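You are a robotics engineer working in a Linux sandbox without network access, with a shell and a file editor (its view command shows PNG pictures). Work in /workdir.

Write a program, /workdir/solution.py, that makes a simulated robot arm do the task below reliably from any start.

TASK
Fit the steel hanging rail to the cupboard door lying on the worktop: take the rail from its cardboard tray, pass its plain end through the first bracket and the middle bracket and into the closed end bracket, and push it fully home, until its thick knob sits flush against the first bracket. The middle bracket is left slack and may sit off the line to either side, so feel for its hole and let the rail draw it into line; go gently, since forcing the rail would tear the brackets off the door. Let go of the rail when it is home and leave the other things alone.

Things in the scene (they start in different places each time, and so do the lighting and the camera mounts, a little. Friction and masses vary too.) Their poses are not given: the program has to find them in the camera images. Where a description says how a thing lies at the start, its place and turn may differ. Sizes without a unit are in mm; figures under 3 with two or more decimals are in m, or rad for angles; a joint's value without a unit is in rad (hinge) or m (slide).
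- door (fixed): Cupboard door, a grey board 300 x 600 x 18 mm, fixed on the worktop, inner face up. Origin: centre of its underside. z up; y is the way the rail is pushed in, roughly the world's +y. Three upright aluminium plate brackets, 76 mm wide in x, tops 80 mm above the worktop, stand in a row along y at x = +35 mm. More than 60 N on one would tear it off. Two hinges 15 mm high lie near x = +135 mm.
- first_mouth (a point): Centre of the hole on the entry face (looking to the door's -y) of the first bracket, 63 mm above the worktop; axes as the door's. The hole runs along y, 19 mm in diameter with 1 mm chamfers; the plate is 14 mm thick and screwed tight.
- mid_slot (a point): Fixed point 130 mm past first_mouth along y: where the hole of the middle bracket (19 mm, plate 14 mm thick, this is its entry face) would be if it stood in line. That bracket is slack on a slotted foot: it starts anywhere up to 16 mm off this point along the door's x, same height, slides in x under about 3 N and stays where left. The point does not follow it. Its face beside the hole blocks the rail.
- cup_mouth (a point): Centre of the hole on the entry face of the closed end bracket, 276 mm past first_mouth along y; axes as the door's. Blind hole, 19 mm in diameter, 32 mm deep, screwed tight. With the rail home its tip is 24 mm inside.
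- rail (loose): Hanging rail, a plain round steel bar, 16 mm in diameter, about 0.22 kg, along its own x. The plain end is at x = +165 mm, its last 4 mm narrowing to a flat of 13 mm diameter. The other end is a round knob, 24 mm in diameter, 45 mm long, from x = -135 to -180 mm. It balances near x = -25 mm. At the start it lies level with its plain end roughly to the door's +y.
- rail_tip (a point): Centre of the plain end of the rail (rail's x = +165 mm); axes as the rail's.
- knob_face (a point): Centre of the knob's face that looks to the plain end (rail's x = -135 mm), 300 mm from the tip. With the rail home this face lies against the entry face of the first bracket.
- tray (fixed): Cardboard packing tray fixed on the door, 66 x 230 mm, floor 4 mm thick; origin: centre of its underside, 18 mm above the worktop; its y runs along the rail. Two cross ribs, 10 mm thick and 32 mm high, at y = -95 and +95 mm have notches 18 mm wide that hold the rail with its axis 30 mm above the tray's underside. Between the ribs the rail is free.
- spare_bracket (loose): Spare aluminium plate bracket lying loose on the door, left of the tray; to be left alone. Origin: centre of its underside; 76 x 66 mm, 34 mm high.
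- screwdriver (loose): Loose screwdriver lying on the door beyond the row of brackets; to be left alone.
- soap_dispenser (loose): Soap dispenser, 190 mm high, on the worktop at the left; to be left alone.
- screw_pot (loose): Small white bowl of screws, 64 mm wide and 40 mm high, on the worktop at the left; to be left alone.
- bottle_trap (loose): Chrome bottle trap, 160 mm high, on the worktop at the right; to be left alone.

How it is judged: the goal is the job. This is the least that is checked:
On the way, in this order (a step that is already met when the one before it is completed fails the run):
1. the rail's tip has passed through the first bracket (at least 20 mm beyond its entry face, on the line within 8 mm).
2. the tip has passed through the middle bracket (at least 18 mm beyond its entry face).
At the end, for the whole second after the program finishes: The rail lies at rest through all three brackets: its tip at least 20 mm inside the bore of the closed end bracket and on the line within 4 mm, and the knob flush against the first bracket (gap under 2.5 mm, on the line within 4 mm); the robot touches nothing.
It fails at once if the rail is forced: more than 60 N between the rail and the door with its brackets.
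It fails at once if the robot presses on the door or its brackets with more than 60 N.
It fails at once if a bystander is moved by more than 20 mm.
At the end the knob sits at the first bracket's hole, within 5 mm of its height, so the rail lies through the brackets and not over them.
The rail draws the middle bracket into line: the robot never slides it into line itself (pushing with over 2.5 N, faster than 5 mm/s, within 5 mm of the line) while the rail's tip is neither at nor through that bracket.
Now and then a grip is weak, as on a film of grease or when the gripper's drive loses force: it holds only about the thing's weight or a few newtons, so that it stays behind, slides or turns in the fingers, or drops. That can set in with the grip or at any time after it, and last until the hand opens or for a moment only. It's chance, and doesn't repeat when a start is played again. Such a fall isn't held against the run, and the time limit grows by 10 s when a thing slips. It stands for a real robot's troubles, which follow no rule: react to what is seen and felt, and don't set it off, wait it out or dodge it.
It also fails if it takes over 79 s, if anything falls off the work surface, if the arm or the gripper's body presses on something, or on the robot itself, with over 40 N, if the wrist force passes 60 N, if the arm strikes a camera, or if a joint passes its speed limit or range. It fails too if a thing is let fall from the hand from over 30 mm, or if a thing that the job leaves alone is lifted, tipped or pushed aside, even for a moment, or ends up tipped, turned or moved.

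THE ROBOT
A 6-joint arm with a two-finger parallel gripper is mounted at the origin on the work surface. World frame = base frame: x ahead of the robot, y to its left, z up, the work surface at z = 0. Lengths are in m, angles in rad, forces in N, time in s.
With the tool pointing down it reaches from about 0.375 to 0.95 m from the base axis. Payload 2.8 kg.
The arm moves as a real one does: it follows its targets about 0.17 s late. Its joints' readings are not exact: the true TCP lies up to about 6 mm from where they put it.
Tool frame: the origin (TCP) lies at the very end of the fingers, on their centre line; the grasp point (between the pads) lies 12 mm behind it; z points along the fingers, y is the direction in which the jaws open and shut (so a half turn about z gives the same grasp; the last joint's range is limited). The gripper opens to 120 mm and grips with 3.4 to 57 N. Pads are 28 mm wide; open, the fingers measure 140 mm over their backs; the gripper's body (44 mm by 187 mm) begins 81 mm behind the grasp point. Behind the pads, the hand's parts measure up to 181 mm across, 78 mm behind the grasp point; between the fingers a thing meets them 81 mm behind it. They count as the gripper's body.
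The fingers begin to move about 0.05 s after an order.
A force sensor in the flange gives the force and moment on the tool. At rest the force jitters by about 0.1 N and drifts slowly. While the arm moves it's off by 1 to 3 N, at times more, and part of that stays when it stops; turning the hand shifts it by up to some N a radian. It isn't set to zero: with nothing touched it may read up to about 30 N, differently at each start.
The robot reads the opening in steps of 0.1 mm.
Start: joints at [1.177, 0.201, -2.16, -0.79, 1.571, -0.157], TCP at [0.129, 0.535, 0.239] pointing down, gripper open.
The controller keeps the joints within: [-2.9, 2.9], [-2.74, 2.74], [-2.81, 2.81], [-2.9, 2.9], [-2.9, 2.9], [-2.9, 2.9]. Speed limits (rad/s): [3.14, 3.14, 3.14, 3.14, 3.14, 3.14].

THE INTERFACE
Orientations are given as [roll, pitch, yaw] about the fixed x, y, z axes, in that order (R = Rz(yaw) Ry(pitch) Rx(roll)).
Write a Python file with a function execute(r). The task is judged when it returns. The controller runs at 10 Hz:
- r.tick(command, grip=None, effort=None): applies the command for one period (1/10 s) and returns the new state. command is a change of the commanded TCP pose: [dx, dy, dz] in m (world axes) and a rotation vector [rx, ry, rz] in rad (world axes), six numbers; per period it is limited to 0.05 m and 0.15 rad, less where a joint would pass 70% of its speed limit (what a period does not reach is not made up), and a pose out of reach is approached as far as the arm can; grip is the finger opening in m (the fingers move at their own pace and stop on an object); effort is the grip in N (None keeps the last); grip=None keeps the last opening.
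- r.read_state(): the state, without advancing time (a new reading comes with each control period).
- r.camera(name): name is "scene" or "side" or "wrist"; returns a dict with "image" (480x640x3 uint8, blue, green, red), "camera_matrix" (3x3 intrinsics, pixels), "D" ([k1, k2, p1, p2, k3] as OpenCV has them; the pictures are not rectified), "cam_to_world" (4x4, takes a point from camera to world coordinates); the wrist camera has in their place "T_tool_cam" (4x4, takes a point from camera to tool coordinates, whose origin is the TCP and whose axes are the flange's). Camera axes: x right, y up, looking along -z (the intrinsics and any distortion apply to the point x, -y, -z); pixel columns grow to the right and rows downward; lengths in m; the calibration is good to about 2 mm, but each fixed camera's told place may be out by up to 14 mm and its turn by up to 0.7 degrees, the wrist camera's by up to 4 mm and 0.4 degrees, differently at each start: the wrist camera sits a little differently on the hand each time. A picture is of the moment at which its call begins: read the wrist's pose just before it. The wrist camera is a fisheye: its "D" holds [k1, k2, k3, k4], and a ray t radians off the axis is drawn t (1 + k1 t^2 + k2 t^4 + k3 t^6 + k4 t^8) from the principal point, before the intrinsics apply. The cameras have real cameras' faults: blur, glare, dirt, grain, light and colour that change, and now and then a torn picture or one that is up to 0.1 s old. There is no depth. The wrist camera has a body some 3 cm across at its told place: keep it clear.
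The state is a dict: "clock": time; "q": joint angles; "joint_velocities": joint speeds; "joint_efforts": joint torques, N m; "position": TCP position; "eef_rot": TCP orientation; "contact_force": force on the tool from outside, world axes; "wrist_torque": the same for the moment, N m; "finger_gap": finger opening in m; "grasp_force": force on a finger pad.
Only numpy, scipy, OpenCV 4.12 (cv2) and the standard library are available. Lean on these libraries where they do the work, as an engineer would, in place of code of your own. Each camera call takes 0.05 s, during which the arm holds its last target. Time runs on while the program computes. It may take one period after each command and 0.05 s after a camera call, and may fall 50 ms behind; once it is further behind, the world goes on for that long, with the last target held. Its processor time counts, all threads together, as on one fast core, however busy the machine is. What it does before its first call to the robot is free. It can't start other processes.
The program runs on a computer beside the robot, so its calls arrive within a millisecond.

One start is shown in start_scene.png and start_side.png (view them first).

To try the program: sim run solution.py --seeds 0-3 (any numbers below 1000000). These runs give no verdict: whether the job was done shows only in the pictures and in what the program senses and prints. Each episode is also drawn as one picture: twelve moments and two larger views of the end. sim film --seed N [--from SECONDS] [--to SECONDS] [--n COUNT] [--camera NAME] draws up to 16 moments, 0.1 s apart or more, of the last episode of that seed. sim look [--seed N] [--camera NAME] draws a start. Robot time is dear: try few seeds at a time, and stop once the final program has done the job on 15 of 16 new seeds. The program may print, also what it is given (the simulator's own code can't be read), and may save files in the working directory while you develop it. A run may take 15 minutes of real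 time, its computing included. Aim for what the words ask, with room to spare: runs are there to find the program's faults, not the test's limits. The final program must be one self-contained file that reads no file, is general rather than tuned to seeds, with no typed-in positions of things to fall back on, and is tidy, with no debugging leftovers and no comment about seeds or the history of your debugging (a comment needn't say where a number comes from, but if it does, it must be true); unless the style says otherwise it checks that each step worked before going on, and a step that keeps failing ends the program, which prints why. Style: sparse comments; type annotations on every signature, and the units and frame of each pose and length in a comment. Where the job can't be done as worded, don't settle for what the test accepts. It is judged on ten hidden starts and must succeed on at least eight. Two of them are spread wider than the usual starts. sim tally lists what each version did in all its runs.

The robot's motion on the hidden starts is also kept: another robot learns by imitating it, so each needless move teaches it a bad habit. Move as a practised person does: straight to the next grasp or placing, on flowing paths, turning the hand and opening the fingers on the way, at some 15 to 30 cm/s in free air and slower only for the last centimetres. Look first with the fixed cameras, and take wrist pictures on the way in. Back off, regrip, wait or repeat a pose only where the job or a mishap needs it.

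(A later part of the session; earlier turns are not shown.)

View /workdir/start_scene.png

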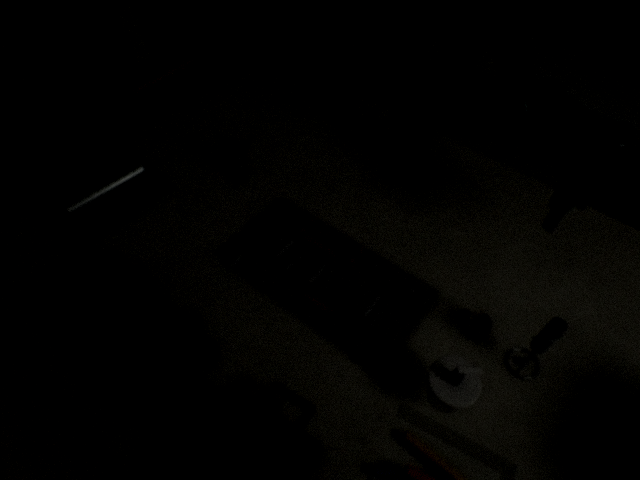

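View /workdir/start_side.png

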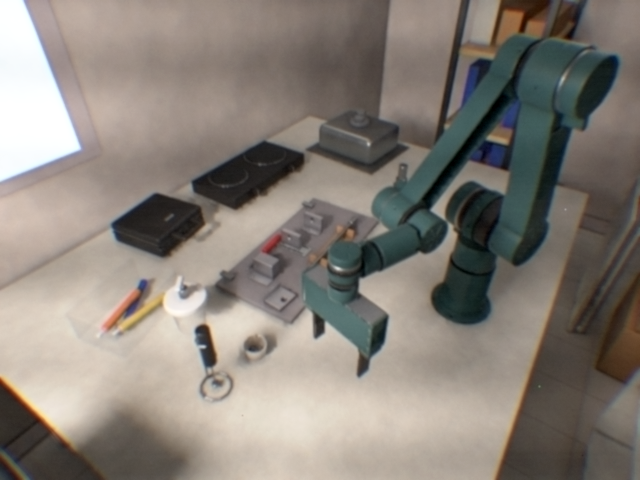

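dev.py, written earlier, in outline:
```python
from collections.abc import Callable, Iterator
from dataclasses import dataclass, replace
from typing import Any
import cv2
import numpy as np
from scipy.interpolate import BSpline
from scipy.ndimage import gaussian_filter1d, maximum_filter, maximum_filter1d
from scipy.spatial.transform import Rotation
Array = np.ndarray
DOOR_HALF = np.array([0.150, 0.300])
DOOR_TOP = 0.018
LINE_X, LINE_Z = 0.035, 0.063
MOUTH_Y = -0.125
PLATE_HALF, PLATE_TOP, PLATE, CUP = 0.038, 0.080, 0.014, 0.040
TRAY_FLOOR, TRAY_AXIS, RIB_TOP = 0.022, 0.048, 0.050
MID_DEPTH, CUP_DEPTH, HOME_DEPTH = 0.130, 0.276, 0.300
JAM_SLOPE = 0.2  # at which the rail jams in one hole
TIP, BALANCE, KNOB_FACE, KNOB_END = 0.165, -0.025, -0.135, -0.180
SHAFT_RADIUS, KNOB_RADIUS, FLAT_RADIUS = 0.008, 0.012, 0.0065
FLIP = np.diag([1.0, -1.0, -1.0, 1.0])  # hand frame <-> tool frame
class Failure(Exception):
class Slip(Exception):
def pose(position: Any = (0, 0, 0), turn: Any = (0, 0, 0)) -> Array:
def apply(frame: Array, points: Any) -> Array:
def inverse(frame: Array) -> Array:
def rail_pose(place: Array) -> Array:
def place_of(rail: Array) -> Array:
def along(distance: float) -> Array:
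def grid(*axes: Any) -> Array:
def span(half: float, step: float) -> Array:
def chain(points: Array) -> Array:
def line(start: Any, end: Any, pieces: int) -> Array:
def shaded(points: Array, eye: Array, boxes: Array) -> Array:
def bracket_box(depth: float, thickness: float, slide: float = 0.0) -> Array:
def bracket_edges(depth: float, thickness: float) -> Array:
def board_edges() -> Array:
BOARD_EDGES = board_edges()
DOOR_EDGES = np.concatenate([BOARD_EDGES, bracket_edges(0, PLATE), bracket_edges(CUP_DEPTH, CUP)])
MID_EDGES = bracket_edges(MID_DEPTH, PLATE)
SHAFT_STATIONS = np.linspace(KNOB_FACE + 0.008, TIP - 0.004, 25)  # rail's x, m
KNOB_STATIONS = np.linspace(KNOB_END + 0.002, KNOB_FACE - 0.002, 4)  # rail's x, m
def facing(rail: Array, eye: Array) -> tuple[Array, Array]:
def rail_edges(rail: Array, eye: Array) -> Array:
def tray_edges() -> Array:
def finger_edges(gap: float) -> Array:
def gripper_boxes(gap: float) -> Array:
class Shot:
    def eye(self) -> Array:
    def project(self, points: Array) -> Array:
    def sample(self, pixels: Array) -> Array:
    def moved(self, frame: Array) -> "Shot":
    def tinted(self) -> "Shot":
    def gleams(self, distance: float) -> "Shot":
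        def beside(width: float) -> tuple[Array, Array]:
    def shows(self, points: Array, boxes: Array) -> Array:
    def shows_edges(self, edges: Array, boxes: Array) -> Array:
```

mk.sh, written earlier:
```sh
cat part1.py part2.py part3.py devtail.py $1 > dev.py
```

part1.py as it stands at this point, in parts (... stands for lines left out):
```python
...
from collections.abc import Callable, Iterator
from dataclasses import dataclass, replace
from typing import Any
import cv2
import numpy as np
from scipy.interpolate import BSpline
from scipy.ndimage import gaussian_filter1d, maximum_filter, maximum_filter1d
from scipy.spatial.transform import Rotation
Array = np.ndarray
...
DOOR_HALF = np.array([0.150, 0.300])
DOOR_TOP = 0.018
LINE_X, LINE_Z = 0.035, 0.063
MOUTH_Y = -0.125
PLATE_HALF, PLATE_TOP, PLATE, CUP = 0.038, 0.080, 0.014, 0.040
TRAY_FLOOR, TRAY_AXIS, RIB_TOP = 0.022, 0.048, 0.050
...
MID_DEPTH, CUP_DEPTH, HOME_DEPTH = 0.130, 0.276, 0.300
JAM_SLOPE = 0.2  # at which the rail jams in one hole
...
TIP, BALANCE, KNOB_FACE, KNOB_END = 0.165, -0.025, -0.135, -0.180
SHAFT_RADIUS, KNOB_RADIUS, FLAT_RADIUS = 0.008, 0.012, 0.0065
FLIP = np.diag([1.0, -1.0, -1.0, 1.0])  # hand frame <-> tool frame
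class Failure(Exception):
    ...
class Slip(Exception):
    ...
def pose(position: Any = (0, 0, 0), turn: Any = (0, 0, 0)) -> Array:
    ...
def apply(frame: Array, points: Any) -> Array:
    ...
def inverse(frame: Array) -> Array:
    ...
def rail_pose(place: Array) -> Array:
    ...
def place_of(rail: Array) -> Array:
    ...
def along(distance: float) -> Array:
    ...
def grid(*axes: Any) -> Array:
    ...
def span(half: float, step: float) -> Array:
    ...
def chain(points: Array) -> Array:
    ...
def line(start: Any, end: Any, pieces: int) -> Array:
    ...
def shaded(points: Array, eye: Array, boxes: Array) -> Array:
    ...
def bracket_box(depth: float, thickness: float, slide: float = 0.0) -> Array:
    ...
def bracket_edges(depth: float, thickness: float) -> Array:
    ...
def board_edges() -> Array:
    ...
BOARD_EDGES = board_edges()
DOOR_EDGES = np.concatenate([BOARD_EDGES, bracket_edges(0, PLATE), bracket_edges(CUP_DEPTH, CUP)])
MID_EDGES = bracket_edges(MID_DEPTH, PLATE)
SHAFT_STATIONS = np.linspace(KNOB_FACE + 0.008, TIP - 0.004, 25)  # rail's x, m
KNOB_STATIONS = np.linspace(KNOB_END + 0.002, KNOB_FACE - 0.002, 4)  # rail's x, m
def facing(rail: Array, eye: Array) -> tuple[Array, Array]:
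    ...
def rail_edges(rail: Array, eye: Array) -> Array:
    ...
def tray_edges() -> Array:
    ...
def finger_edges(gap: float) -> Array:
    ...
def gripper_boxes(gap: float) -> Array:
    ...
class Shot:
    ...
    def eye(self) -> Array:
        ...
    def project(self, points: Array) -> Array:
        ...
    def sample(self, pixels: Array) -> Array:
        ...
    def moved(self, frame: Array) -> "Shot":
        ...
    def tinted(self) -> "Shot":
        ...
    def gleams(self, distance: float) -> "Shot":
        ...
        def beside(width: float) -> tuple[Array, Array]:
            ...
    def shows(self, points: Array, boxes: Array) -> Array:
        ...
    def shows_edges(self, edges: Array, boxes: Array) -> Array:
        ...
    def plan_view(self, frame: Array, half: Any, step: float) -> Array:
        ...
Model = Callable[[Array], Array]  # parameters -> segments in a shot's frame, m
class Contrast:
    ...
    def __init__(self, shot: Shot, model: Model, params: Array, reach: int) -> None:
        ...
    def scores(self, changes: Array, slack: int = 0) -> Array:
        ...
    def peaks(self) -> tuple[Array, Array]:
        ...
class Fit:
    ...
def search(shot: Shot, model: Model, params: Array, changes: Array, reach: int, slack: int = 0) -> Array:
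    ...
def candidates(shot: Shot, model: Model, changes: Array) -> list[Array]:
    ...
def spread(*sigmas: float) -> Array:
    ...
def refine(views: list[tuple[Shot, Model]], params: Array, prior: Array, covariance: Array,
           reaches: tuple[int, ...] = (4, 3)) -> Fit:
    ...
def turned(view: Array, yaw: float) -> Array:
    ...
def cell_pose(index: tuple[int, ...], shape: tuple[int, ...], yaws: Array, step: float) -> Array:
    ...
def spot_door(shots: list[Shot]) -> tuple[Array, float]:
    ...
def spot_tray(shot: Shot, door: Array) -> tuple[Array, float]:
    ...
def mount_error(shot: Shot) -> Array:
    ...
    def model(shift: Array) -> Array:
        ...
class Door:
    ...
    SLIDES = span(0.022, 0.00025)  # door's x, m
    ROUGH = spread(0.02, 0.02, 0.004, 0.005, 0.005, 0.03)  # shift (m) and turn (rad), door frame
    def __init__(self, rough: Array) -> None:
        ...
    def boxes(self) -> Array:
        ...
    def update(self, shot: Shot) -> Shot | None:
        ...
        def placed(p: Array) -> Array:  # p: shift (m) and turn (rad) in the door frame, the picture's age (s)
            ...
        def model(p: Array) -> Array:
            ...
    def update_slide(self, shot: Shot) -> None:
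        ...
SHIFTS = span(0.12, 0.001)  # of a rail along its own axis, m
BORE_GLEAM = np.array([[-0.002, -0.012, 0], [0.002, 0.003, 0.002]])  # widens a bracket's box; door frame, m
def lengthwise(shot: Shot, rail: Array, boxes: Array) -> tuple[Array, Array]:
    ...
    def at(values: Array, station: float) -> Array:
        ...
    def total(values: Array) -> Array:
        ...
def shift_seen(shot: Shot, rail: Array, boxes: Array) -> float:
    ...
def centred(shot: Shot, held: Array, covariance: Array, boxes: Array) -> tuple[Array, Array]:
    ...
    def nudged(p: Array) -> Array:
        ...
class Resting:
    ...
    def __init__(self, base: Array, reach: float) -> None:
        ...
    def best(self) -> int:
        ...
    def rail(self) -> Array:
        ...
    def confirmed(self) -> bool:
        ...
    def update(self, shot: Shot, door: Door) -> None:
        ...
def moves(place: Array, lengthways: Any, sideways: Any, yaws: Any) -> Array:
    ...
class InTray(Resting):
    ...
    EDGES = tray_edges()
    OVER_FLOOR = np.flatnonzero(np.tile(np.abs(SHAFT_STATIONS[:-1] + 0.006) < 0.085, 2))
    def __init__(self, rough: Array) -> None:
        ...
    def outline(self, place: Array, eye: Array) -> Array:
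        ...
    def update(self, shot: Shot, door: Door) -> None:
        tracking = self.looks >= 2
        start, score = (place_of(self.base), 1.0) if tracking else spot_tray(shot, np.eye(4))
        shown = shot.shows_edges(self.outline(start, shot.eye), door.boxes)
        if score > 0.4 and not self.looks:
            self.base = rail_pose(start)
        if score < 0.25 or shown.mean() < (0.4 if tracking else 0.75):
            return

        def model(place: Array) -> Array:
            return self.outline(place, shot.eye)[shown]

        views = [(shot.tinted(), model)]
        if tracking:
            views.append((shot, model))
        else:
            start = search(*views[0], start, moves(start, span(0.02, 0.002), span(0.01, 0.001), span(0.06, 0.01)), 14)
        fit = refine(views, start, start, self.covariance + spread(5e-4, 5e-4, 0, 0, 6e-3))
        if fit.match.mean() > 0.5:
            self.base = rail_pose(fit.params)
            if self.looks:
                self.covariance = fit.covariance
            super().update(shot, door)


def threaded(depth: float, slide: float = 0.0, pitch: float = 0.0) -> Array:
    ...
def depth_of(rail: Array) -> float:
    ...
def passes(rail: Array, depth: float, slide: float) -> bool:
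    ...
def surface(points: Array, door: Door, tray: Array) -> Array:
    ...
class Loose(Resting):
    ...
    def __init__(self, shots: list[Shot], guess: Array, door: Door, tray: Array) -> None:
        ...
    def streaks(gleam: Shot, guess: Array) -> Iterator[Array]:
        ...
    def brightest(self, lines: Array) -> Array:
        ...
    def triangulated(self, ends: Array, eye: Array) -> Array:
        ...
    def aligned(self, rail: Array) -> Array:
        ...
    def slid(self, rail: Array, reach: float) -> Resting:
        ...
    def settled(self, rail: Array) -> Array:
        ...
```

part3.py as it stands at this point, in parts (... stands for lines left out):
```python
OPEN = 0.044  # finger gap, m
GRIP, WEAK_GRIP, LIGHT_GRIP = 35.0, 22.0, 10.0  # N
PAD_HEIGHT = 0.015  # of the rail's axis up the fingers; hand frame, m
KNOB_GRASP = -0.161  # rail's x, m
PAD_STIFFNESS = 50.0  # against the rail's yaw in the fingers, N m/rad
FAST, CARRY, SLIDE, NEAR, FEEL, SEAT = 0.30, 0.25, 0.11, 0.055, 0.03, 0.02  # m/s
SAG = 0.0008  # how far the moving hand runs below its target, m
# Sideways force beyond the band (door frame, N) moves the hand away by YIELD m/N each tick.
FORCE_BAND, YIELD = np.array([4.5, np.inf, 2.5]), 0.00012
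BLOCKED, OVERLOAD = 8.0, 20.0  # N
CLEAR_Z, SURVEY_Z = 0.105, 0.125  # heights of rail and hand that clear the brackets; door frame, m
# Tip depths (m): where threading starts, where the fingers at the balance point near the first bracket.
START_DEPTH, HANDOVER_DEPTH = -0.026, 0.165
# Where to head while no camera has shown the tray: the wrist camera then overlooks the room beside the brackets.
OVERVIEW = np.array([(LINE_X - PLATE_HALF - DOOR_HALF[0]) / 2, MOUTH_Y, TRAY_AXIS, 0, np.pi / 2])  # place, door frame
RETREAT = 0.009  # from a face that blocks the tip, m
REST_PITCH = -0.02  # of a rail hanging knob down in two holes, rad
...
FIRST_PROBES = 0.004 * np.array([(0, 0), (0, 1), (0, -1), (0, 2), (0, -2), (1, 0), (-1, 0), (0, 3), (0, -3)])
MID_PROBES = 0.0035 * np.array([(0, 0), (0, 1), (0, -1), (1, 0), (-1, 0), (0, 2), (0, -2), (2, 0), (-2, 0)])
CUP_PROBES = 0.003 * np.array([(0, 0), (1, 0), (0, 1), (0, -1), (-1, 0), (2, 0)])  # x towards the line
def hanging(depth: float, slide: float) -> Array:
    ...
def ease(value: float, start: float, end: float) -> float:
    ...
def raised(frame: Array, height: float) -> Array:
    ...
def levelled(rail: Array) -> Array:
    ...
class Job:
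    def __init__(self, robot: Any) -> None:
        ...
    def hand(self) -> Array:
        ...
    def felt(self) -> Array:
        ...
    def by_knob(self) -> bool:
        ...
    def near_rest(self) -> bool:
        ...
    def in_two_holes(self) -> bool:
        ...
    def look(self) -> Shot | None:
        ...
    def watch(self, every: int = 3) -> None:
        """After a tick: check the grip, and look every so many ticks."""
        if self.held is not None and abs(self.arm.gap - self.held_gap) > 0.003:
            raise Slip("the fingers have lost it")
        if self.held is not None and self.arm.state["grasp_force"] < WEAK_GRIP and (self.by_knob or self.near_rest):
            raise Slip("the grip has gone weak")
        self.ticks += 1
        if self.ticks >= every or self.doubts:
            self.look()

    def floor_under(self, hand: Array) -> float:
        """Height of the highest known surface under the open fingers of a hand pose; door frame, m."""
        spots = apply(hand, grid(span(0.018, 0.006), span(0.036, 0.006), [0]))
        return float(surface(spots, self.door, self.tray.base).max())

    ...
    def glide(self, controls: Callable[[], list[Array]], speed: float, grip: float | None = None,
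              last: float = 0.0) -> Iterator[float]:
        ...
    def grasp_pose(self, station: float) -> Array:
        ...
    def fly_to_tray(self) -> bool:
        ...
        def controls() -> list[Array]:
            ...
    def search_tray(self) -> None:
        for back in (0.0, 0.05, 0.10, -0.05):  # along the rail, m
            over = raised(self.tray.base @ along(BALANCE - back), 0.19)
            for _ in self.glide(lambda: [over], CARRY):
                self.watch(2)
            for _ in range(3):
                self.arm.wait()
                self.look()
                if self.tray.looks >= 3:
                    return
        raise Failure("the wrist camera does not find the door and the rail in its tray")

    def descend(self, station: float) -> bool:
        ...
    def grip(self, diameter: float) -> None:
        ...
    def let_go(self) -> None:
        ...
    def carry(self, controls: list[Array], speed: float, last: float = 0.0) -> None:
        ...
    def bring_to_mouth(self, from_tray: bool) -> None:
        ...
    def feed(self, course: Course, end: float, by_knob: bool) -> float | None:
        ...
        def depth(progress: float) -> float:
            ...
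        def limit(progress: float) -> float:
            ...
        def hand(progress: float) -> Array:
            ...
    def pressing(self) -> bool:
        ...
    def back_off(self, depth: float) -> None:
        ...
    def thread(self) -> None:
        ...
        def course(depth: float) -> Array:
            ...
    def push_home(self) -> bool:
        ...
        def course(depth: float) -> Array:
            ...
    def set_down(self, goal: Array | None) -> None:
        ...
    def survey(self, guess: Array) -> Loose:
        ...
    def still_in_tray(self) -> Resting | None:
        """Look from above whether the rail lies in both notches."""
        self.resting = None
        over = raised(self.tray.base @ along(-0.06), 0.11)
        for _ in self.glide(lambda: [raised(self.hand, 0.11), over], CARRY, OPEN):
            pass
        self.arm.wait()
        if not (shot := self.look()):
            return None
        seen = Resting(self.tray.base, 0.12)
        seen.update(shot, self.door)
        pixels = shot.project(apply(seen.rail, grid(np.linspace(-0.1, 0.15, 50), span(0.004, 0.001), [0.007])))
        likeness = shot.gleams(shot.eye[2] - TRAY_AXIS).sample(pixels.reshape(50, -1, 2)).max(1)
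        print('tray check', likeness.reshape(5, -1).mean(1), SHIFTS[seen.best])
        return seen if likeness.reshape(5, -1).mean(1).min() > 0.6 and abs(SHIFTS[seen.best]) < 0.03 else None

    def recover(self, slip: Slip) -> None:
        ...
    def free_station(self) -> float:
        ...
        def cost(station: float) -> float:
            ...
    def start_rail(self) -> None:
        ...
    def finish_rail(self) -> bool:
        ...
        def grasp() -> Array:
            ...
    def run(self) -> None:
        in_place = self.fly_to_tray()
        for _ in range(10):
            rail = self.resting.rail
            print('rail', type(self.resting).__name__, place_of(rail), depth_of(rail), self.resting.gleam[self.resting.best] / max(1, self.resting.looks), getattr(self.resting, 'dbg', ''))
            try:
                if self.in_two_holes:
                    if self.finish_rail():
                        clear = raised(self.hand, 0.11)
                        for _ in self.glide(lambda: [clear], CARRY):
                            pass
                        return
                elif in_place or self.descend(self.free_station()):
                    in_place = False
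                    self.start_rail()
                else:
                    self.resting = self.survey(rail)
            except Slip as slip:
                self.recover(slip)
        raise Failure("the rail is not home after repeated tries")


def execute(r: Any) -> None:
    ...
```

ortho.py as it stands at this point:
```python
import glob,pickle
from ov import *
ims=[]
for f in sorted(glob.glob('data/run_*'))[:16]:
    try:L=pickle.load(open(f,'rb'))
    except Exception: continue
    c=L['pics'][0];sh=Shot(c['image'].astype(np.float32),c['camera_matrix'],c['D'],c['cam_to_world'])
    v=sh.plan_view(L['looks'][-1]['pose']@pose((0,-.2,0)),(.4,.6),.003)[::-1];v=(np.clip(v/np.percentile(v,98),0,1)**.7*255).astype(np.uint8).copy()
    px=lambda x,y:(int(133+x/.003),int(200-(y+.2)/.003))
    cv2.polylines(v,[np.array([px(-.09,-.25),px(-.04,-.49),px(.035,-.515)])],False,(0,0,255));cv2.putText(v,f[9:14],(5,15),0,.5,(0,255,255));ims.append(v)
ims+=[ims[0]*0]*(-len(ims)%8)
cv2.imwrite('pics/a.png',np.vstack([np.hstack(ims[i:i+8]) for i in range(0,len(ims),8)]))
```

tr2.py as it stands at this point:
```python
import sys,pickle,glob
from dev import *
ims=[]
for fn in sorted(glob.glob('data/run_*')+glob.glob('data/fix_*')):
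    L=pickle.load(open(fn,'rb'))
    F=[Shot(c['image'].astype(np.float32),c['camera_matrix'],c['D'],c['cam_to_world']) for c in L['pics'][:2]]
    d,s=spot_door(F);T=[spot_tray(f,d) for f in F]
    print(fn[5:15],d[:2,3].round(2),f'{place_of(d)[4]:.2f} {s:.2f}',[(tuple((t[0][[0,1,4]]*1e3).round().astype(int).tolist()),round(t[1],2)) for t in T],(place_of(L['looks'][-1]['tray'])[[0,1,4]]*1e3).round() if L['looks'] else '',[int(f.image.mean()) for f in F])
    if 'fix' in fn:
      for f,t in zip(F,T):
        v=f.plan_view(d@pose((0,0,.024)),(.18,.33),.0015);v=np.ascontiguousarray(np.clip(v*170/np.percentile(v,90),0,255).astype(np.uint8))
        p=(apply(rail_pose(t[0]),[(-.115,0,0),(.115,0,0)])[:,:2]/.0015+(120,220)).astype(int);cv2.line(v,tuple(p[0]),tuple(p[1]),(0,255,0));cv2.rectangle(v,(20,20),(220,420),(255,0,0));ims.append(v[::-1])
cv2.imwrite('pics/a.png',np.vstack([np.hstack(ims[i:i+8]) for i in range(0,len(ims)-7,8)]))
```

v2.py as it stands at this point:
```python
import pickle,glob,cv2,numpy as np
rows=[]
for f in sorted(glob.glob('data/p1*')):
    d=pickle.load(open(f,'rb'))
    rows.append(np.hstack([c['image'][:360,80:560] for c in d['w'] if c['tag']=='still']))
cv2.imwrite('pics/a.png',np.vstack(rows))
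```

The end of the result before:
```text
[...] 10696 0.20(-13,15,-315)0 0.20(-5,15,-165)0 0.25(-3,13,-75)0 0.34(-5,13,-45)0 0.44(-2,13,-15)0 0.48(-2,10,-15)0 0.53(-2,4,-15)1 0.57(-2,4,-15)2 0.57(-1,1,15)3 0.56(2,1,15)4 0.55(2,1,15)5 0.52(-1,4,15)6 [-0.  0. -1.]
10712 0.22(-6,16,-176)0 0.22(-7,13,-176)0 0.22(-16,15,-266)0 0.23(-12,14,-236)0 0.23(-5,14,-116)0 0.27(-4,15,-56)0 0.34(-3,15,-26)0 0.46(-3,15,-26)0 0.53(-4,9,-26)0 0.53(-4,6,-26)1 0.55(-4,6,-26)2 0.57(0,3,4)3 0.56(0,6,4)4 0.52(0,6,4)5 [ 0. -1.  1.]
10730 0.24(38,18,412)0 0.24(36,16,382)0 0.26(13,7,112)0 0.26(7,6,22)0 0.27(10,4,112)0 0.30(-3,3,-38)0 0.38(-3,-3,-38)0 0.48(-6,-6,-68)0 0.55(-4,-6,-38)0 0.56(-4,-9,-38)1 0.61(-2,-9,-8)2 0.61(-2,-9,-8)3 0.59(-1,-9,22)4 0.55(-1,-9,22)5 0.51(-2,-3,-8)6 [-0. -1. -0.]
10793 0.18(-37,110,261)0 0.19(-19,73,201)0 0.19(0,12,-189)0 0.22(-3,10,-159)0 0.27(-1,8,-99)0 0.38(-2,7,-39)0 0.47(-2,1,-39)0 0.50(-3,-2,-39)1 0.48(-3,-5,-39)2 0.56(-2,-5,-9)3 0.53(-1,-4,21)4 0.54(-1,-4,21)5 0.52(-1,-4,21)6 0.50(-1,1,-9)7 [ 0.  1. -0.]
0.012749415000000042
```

```bash
cd /workdir; export OMP_NUM_THREADS=1; python3 - <<'E'
s=open('part1.py').read()
s=s.replace("if score > 0.4 and not self.looks:","if score > 0.33 and not self.looks:")
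open('part1.py','w').write(s)
s=open('part3.py').read()
s=s.replace("""        self.look()
        print('home?', depth_of(self.resting.rail))
""","""        self.look()
        if seated:
            clear = raised(self.hand, WITHDRAWN_Z)
            for _ in self.glide(lambda: [clear], CARRY):
                self.watch()
        print('home?', depth_of(self.resting.rail), self.resting.looks)
""")
s=s.replace("""                        clear = raised(self.hand, 0.11)
                        for _ in self.glide(lambda: [clear], CARRY):
                            pass
""","")
s=s.replace("""CLEAR_Z, SURVEY_Z = 0.105, 0.125  # heights of rail and hand that clear the brackets; door frame, m""","""CLEAR_Z, WITHDRAWN_Z, SURVEY_Z = 0.105, 0.110, 0.125  # heights that clear the brackets; door frame, m""")
s=s.replace("along(-0.06), 0.11)","along(-0.06), WITHDRAWN_Z)").replace("raised(self.hand, 0.11), over","raised(self.hand, WITHDRAWN_Z), over")
open('part3.py','w').write(s)
E
cat > f4.py <<'E'
FAULTS += [('thread',21,.021,3,True)]
E
rm -rf data/lock*; sh mk.sh f4.py; sim run dev.py --seeds 15,22,23,28 | cut -c1-260
```

```text
seed 15: ran (18.37 s, 0.07 s of it while the program computed)
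  peaks (forces smoothed over 0.04 s; joint_speed as a share of its limit): {'wrist_N': 8.8, 'joint_speed': 0.34}
  printed:
    rough [0.5241 0.0691] 0.29687178134918213 [-0.0765 -0.125   0.048  -0.      1.5708] [-0.0022 -0.0044 -0.0028]
    rail InTray [-0.089  -0.0651  0.048   0.      1.5292] 0.22479255086148411 0.9861514269810698 
    held [ 0.027   0.0004  0.0166 -0.0034 -0.0004] 0.015336
    rail Resting [ 0.0347 -0.1266  0.0615 -0.02    1.5352] 0.16329192868493092 0.0 
    held [ 0.1628  0.      0.0187 -0.0198 -0.0009] 0.023004
    seat 0.3015490263732405 [ 0.341  -9.1913 -1.3893 -1.4953 -0.1904 -0.0773]
    home? 0.301 3
    log 10519 clock 17.0667
seed 22: ran (28.22 s, 0.57 s of it while the program computed)
  peaks (forces smoothed over 0.04 s; joint_speed as a share of its limit): {'wrist_N': 26.68, 'joint_speed': 0.3}
  printed:
    rough [ 0.5196 -0.0666] 0.5134241580963135 [-0.0891 -0.0472  0.048  -0.      1.6608] [-0.0005  0.      0.0002]
    fault ('thread', 21, 0.021, 3, True)
    rail InTray [-0.0905  0.0006  0.048  -0.      1.6519] 0.2900132368954087 0.9997450405137152 
    held [ 0.0263  0.      0.0167 -0.0026  0.0014] 0.015336
    blocked 0.14619072384139406 [  2.2607 -18.2644  -1.3916  -3.4598  -0.407   -0.0458]
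    Taking the rail again: it has caught on something
    rail Loose [ 0.0348 -0.1633  0.0545 -0.18    1.5807] 0.12404213904873995 0.9661102707333004 [(19.9, [35.0, -164.0, 54.0, -180.0, 1581.0]), (8.3, [36.0, -166.0, 59.0, -173.0, 1585.0]), (0.4, [94.0, 173.0, 28.0, 15.0, 1636.0]), (-14.0, [97.0, 115.0, 33.0, 50
    held [ 0.0251 -0.0001  0.0154  0.0006  0.0005] 0.015336
    rail Resting [ 0.0351 -0.1265  0.0615 -0.02    1.5846] 0.16343551348922175 0.0 
    held [ 0.1615  0.0005  0.0189 -0.0194 -0.0001] 0.023004
    seat 0.30068906857975786 [  0.2065 -10.732   -3.414   -2.0381   0.0742   0.0224]
    home? 0.301 3
    log 10607 clock 26.9167
seed 23: ran (19.52 s, 0.07 s of it while the program computed)
  peaks (forces smoothed over 0.04 s; joint_speed as a share of its limit): {'wrist_N': 10.94, 'joint_speed': 0.32}
  printed:
    rough [0.5518 0.1111] 0.19636690616607666 [-0.0765 -0.125   0.048  -0.      1.5708] [-0.0007 -0.0004 -0.0041]
    rail InTray [-0.0863 -0.0147  0.048  -0.      1.5047] 0.2749845043721736 0.9987084892279526 
    held [ 0.0257  0.0002  0.0165 -0.0023 -0.0064] 0.015336
    rail Resting [ 0.034  -0.1278  0.0615 -0.02    1.4664] 0.161274919745833 0.0 
    held [ 0.1622  0.      0.0189 -0.0191 -0.0006] 0.023004
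    Taking the rail again: the grip has gone weak
    rail Resting [ 0.0341 -0.1258  0.0615 -0.02    1.4586] 0.1631740849647582 0.9980862690852239 
    held [ 0.1614  0.001   0.019  -0.0195 -0.0006] 0.023004
    seat 0.30025418052293995 [  0.6323 -11.0587  -1.0706  -1.891   -0.2352  -0.2688]
    home? 0.302 3
    log 10543 clock 18.2167
seed 28: ran (18.81 s, 0.06 s of it while the program computed)
  peaks (forces smoothed over 0.04 s; joint_speed as a share of its limit): {'wrist_N': 10.09, 'joint_speed': 0.27}
  printed:
    rough [ 0.6275 -0.055 ] 0.6521041393280029 [-0.0794 -0.0288  0.048  -0.      1.6308] [-0.0033 -0.0024  0.0005]
    rail InTray [-0.0808 -0.027   0.048  -0.      1.6839] 0.2619375474375317 0.9961971337445169 
    held [ 0.0271 -0.0001  0.0163 -0.0026  0.0007] 0.015336
    rail Resting [ 0.0342 -0.1266  0.0615 -0.02    1.4801] 0.16272865055492391 0.0 
    held [ 0.1618  0.0001  0.0189 -0.0197 -0.0001] 0.023004
    seat 0.30134293551986 [ 1.9223 -9.7146 -2.8639 -1.8159 -0.2125 -0.1108]
    home? 0.302 3
    log 10500 clock 17.5083
seed 15 drawn, picture: /workdir/pics/film_62_15.png
seed 22 drawn, picture: /workdir/pics/film_62_22.png
seed 23 drawn, picture: /workdir/pics/film_62_23.png
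seed 28 drawn, picture: /workdir/pics/film_62_28.png
4 run
```

```bash
cd /workdir; cat > build.py <<'E'
import re,ast
src=''.join(open(f'part{i}.py').read() for i in (1,2,3))
out=[l for l in src.split('\n') if not re.match(r"\s*(MARK\(|DBG\(|print\('|self\.quality =|self\.dbg =)",l)]
s='\n'.join(out);open('solution.py','w').write(s)
t=ast.parse(s)
for i,l in enumerate(out,1):
    if len(l)>120: print('long',i,len(l),l.strip()[:60])
names={}
for n in ast.walk(t):
    if isinstance(n,ast.FunctionDef):
        if n.returns is None or any(a.annotation is None and a.arg!='self' for a in n.args.args): print('unannotated',n.name)
for w in sorted(set(re.findall(r'[A-Za-z_]\w+',s))):
    if len(re.findall(r'\b'+w+r'\b',s))==1 and re.search(r'(def |class |import |self\.|^|, )'+w+r'\b(\(|:| =|,)',s,re.M) and (w.isupper() or re.search(r'(def |class |self\.)'+w,s)): print('once',w)
print(len(out))
E
python3 build.py; python3 -m pyflakes solution.py 2>&1 | head; sed -n '/^def spread/,/^def spot_door/p' solution.py; sed -n '/^# -* the job/,$p' solution.py | head -150
```

```text
long 996 121 return self.arm.sweep(lambda u: spline([start] + [self.door.
long 1091 121 rail_pose(np.array([LINE_X - aside, MOUTH_Y + depth, LINE_Z 
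once execute
1343
def spread(*sigmas: float) -> Array:
    return np.diag(np.square(sigmas))


def refine(views: list[tuple[Shot, Model]], params: Array, prior: Array, covariance: Array,
           reaches: tuple[int, ...] = (4, 3)) -> Fit:
    """Robust least-squares fit of models to the edges near them, under a Gaussian prior."""
    stiffness = np.linalg.inv(covariance)
    for reach in reaches:
        contrasts = [Contrast(shot, model, params, reach) for shot, model in views]
        jacobian = np.concatenate([c.jacobian for c in contrasts])
        offsets, strength = (np.concatenate(part) for part in zip(*(c.peaks() for c in contrasts)))
        change = np.zeros(len(params))
        for width in np.geomspace(reach / 2, 0.6, 5):
            pull = strength * np.exp(-0.5 * ((offsets - (jacobian @ change)[:, None]) / width) ** 2)
            total = pull.sum(1) + 1e-9
            match = total / (total + 0.15)
            weighted = jacobian.T * match / max(width, 0.7) ** 2
            information = weighted @ jacobian + stiffness
            change = np.linalg.solve(information, weighted @ ((pull * offsets).sum(1) / total)
                                     + stiffness @ (prior - params))
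        params = params + change
    return Fit(params, np.linalg.inv(information), match)


def turned(view: Array, yaw: float) -> Array:
    """A plan view resampled along axes that are turned by yaw about its centre."""
    height, width = view.shape[:2]
    matrix = cv2.getRotationMatrix2D(((width - 1) / 2, (height - 1) / 2), np.degrees(yaw), 1)
    return cv2.warpAffine(view, matrix, (width, height), borderMode=cv2.BORDER_REPLICATE)


def cell_pose(index: tuple[int, ...], shape: tuple[int, ...], yaws: Array, step: float) -> Array:
    """Pose, in a plan view's frame, of a cell (yaw, row, column) of a stack of turned views."""
    x, y = (index[2] - (shape[2] - 1) / 2) * step, (index[1] - (shape[1] - 1) / 2) * step
    return pose(turn=(0, 0, yaws[index[0]])) @ pose((x, y, 0))


def spot_door(shots: list[Shot]) -> tuple[Array, float]:
# ---------------------------------------------------------------- the job

OPEN = 0.044  # finger gap, m
GRIP, WEAK_GRIP, LIGHT_GRIP = 35.0, 22.0, 10.0  # N
PAD_HEIGHT = 0.015  # of the rail's axis up the fingers; hand frame, m
KNOB_GRASP = -0.161  # rail's x, m
PAD_STIFFNESS = 50.0  # against the rail's yaw in the fingers, N m/rad
FAST, CARRY, SLIDE, NEAR, FEEL, SEAT = 0.30, 0.25, 0.11, 0.055, 0.03, 0.02  # m/s
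SAG = 0.0008  # how far the moving hand runs below its target, m
# Sideways force beyond the band (door frame, N) moves the hand away by YIELD m/N each tick.
FORCE_BAND, YIELD = np.array([4.5, np.inf, 2.5]), 0.00012
BLOCKED, OVERLOAD = 8.0, 20.0  # N
CLEAR_Z, WITHDRAWN_Z, SURVEY_Z = 0.105, 0.110, 0.125  # heights that clear the brackets; door frame, m
# Tip depths (m): where threading starts, where the fingers at the balance point near the first bracket.
START_DEPTH, HANDOVER_DEPTH = -0.026, 0.165
# Where to head while no camera has shown the tray: the wrist camera then overlooks the room beside the brackets.
OVERVIEW = np.array([(LINE_X - PLATE_HALF - DOOR_HALF[0]) / 2, MOUTH_Y, TRAY_AXIS, 0, np.pi / 2])  # place, door frame
RETREAT = 0.009  # from a face that blocks the tip, m
REST_PITCH = -0.02  # of a rail hanging knob down in two holes, rad
# Tip offsets tried in turn at each hole's face; door's x and z, m.
FIRST_PROBES = 0.004 * np.array([(0, 0), (0, 1), (0, -1), (0, 2), (0, -2), (1, 0), (-1, 0), (0, 3), (0, -3)])
MID_PROBES = 0.0035 * np.array([(0, 0), (0, 1), (0, -1), (1, 0), (-1, 0), (0, 2), (0, -2), (2, 0), (-2, 0)])
CUP_PROBES = 0.003 * np.array([(0, 0), (1, 0), (0, 1), (0, -1), (-1, 0), (2, 0)])  # x towards the line


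def hanging(depth: float, slide: float) -> Array:
    """Pose (door frame) of a rail let go in the first two holes; depth and slide in m."""
    pitch = REST_PITCH * (1 - ease(depth, 0.19, 0.20))
    return pose((0, 0, -0.0013)) @ threaded(depth, slide * (depth < CUP_DEPTH + 0.005), pitch)


def ease(value: float, start: float, end: float) -> float:
    t = np.clip((value - start) / (end - start), 0, 1)
    return float(t * t * (3 - 2 * t))


def raised(frame: Array, height: float) -> Array:
    """A pose moved to a height (m) in its parent frame."""
    return pose((0, 0, height - frame[2, 3])) @ frame


def levelled(rail: Array) -> Array:
    return rail_pose(place_of(rail) * (1, 1, 1, 0, 1))


class Job:
    def __init__(self, robot: Any) -> None:
        self.arm = arm = Arm(robot)
        fixed = [arm.fixed_shot(name) for name in ("scene", "side")]
        arm.mount = mount_error(arm.wrist_shot())
        rough, score = spot_door(fixed)
        if score < 0.2:
            raise Failure("the fixed cameras do not show the door")
        self.door = Door(rough)
        place, score = max((spot_tray(shot, rough) for shot in fixed), key=lambda sighting: sighting[1])
        self.tray = InTray(rail_pose(place if score > 0.4 else OVERVIEW))
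        self.resting: Resting | None = self.tray  # the rail while it is not held
        self.held: Array | None = None  # rail pose while it is held, hand frame
        self.taken_from = np.eye(4)  # where it lay before; pose, door frame
        self.held_gap = 0.0  # m
        self.held_spread = np.eye(2)  # covariance of its y (m) and yaw (rad)
        self.doubts = 0  # pictures in a row that show the rail shifted in the hand
        self.give = np.zeros(3)  # how far the hand has yielded to side forces; door frame, m
        self.ticks = 0

    # ------------------------------------------------------------ sensing

    @property
    def hand(self) -> Array:
        """Target pose of the hand, door frame."""
        return inverse(self.door.pose) @ self.arm.target

    @property
    def felt(self) -> Array:
        """Pose (door frame) of the held rail by the joint readings."""
        return inverse(self.door.pose) @ self.arm.hand @ self.held

    @property
    def by_knob(self) -> bool:
        return self.held[0, 3] > 0.1

    @property
    def near_rest(self) -> bool:
        """Whether the held rail is still right over the place it was taken from."""
        return np.linalg.norm((self.hand @ self.held - self.taken_from)[:3, 3]) < 0.035

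    @property
    def in_two_holes(self) -> bool:
        return passes(self.resting.rail, 0, 0) and passes(self.resting.rail, MID_DEPTH, self.door.slide)

    def look(self) -> Shot | None:
        """Take a wrist picture and update all estimates; the picture in the door frame, if it was usable."""
        self.ticks = 0
        taken = self.arm.wrist_shot()
        shot = self.door.update(taken)
        if shot and self.resting:
            self.resting.update(shot, self.door)
        if shot and self.held is not None:
            self.doubts = self.doubts + 1 if shift_seen(shot, shot.hand @ self.held, self.door.boxes) else 0
            if self.doubts >= 2:
                raise Slip("it has shifted in the fingers")
            if not self.doubts and not passes(self.felt @ along(0.01), 0, 0):
                self.held, self.held_spread = centred(shot, self.held, self.held_spread, self.door.boxes)
        return shot

    def watch(self, every: int = 3) -> None:
        """After a tick: check the grip, and look every so many ticks."""
        if self.held is not None and abs(self.arm.gap - self.held_gap) > 0.003:
            raise Slip("the fingers have lost it")
        if self.held is not None and self.arm.state["grasp_force"] < WEAK_GRIP and (self.by_knob or self.near_rest):
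            raise Slip("the grip has gone weak")
        self.ticks += 1
        if self.ticks >= every or self.doubts:
            self.look()

    def floor_under(self, hand: Array) -> float:
        """Height of the highest known surface under the open fingers of a hand pose; door frame, m."""
        spots = apply(hand, grid(span(0.018, 0.006), span(0.036, 0.006), [0]))
        return float(surface(spots, self.door, self.tray.base).max())

    # ------------------------------------------------------------ moving the empty hand

    def glide(self, controls: Callable[[], list[Array]], speed: float, grip: float | None = None,
              last: float = 0.0) -> Iterator[float]:
        """Sweep from here along control poses of the hand (door frame) that may shift meanwhile."""
        start = self.arm.target.copy()
        return self.arm.sweep(lambda u: spline([start] + [self.door.pose @ c for c in controls()], u), speed, last, grip)

    def grasp_pose(self, station: float) -> Array:
        """Hand pose (door frame) to grip the resting rail at its x (m), with the fingers clear of what is below."""
        on_axis = self.resting.rail @ along(station)
        room = on_axis[2, 3] - self.floor_under(on_axis) - 0.002
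        return on_axis @ pose((0, 0, -np.clip(room, 0.004, PAD_HEIGHT)))

    def fly_to_tray(self) -> bool:
        """Arc over to the tray, fixing door and rail on the way in; whether the fingers are now round the rail."""
        start = self.hand

        def controls() -> list[Array]:
            grasp = self.tray.rail @ pose((BALANCE, 0, -PAD_HEIGHT))
            halfway = self.door.pose @ raised(spline([start, grasp], 0.45), 0.24)
            halfway[:2, 3] *= max(1, 0.42 / np.linalg.norm(halfway[:2, 3]))  # clear of the base axis
            return [inverse(self.door.pose) @ halfway, raised(grasp, 0.22), grasp]

        for progress in self.glide(controls, FAST, OPEN):
            if progress > 0.35:
                self.watch(2 if self.tray.looks >= 2 else 1)
            if self.hand[2, 3] < 0.13 and self.tray.looks < 2:
                self.arm.brake()
                self.search_tray()
```

```bash
cd /workdir; export OMP_NUM_THREADS=1; cat > tb.py <<'E'
import sys,pickle,glob
from dev import *
ims=[]
for fn in sorted(glob.glob('data/run_*')+glob.glob('data/fix_*')):
    L=pickle.load(open(fn,'rb'))
    F=[Shot(c['image'].astype(np.float32),c['camera_matrix'],c['D'],c['cam_to_world']) for c in L['pics'][:2]]
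    d,s=spot_door(F);T=max([spot_tray(f,d) for f in F],key=lambda t:t[1])[0]
    if L['looks']: T=place_of(L['looks'][-1]['tray'])
    v=F[0].plan_view(d@pose((0,-.42,0)),(.24,.26),.002)
    if np.median(v)<3: continue
    v=np.ascontiguousarray(np.clip(v*170/np.percentile(v,90),0,255).astype(np.uint8))
    rail=rail_pose(T);lifted=raised(rail,.07)
    way=[rail,lifted, lifted @ along(-0.05)] + [rail_pose(np.array([LINE_X - aside, MOUTH_Y + depth, LINE_Z + 0.006, 0, np.pi / 2 + 0.17])) @ along(-TIP) for aside, depth in ((0.100, 0.05), (0.072, -0.03))]+[threaded(-0.046), threaded(START_DEPTH)]
    p=np.array([apply(spline(way,u),(KNOB_END,0,0))[:2] for u in np.linspace(0,1,40)]);p=((p+(0,.42))/.002+(120,130)).astype(np.int32)
    cv2.polylines(v,[p],False,(0,0,255),1);v=np.ascontiguousarray(v[::-1]);cv2.putText(v,f'{d[0,3]:.2f} {d[1,3]:.2f}',(0,255),0,.5,(0,255,255));ims.append(v)
ims+=[ims[0]*0]*(-len(ims)%8)
cv2.imwrite('pics/a.png',np.vstack([np.hstack(ims[i:i+8]) for i in range(0,len(ims),8)]))
E
python3 tb.py; python3 - <<'E'
import ast
t=ast.parse(open('/workdir/solution.py').read())
print([n.name+'('+','.join(a.arg for a in n.args.args)+')' for n in ast.walk(t) if isinstance(n,(ast.FunctionDef,ast.ClassDef)) and not ast.get_docstring(n) and isinstance(n,ast.FunctionDef)])
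E
```

View /workdir/pics/a.png

```text
['inverse(frame)', 'rail_pose(place)', 'place_of(rail)', 'grid()', 'span(half,step)', 'line(start,end,pieces)', 'search(shot,model,params,changes,reach,slack)', 'spread()', 'ease(value,start,end)', 'levelled(rail)', 'execute(r)', 'eye(self)', 'sample(self,pixels)', 'shows_edges(self,edges,boxes)', '__init__(self,shot,model,params,reach)', 'model(shift)', '__init__(self,rough)', 'update_slide(self,shot)', 'at(values,station)', 'total(values)', 'nudged(p)', '__init__(self,base,reach)', 'best(self)', 'confirmed(self)', 'update(self,shot,door)', '__init__(self,rough)', 'outline(self,place,eye)', 'update(self,shot,door)', '__init__(self,shots,guess,door,tray)', '__init__(self,robot)', 'gap(self)', 'tare(self)', 'wait(self,grip,effort)', 'ease_into(self,step,grip)', 'brake(self)', 'fixed_shot(self,name)', 'wrist_shot(self)', '__init__(self,robot)', 'by_knob(self)', 'in_two_holes(self)', 'search_tray(self)', 'let_go(self)', 'bring_to_mouth(self,from_tray)', 'pressing(self)', 'run(self)', 'beside(width)', 'placed(p)', 'model(p)', 'model(place)', 'controls()', 'depth(progress)', 'limit(progress)', 'hand(progress)', 'course(depth)', 'course(depth)', 'cost(station)', 'grasp()']
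```

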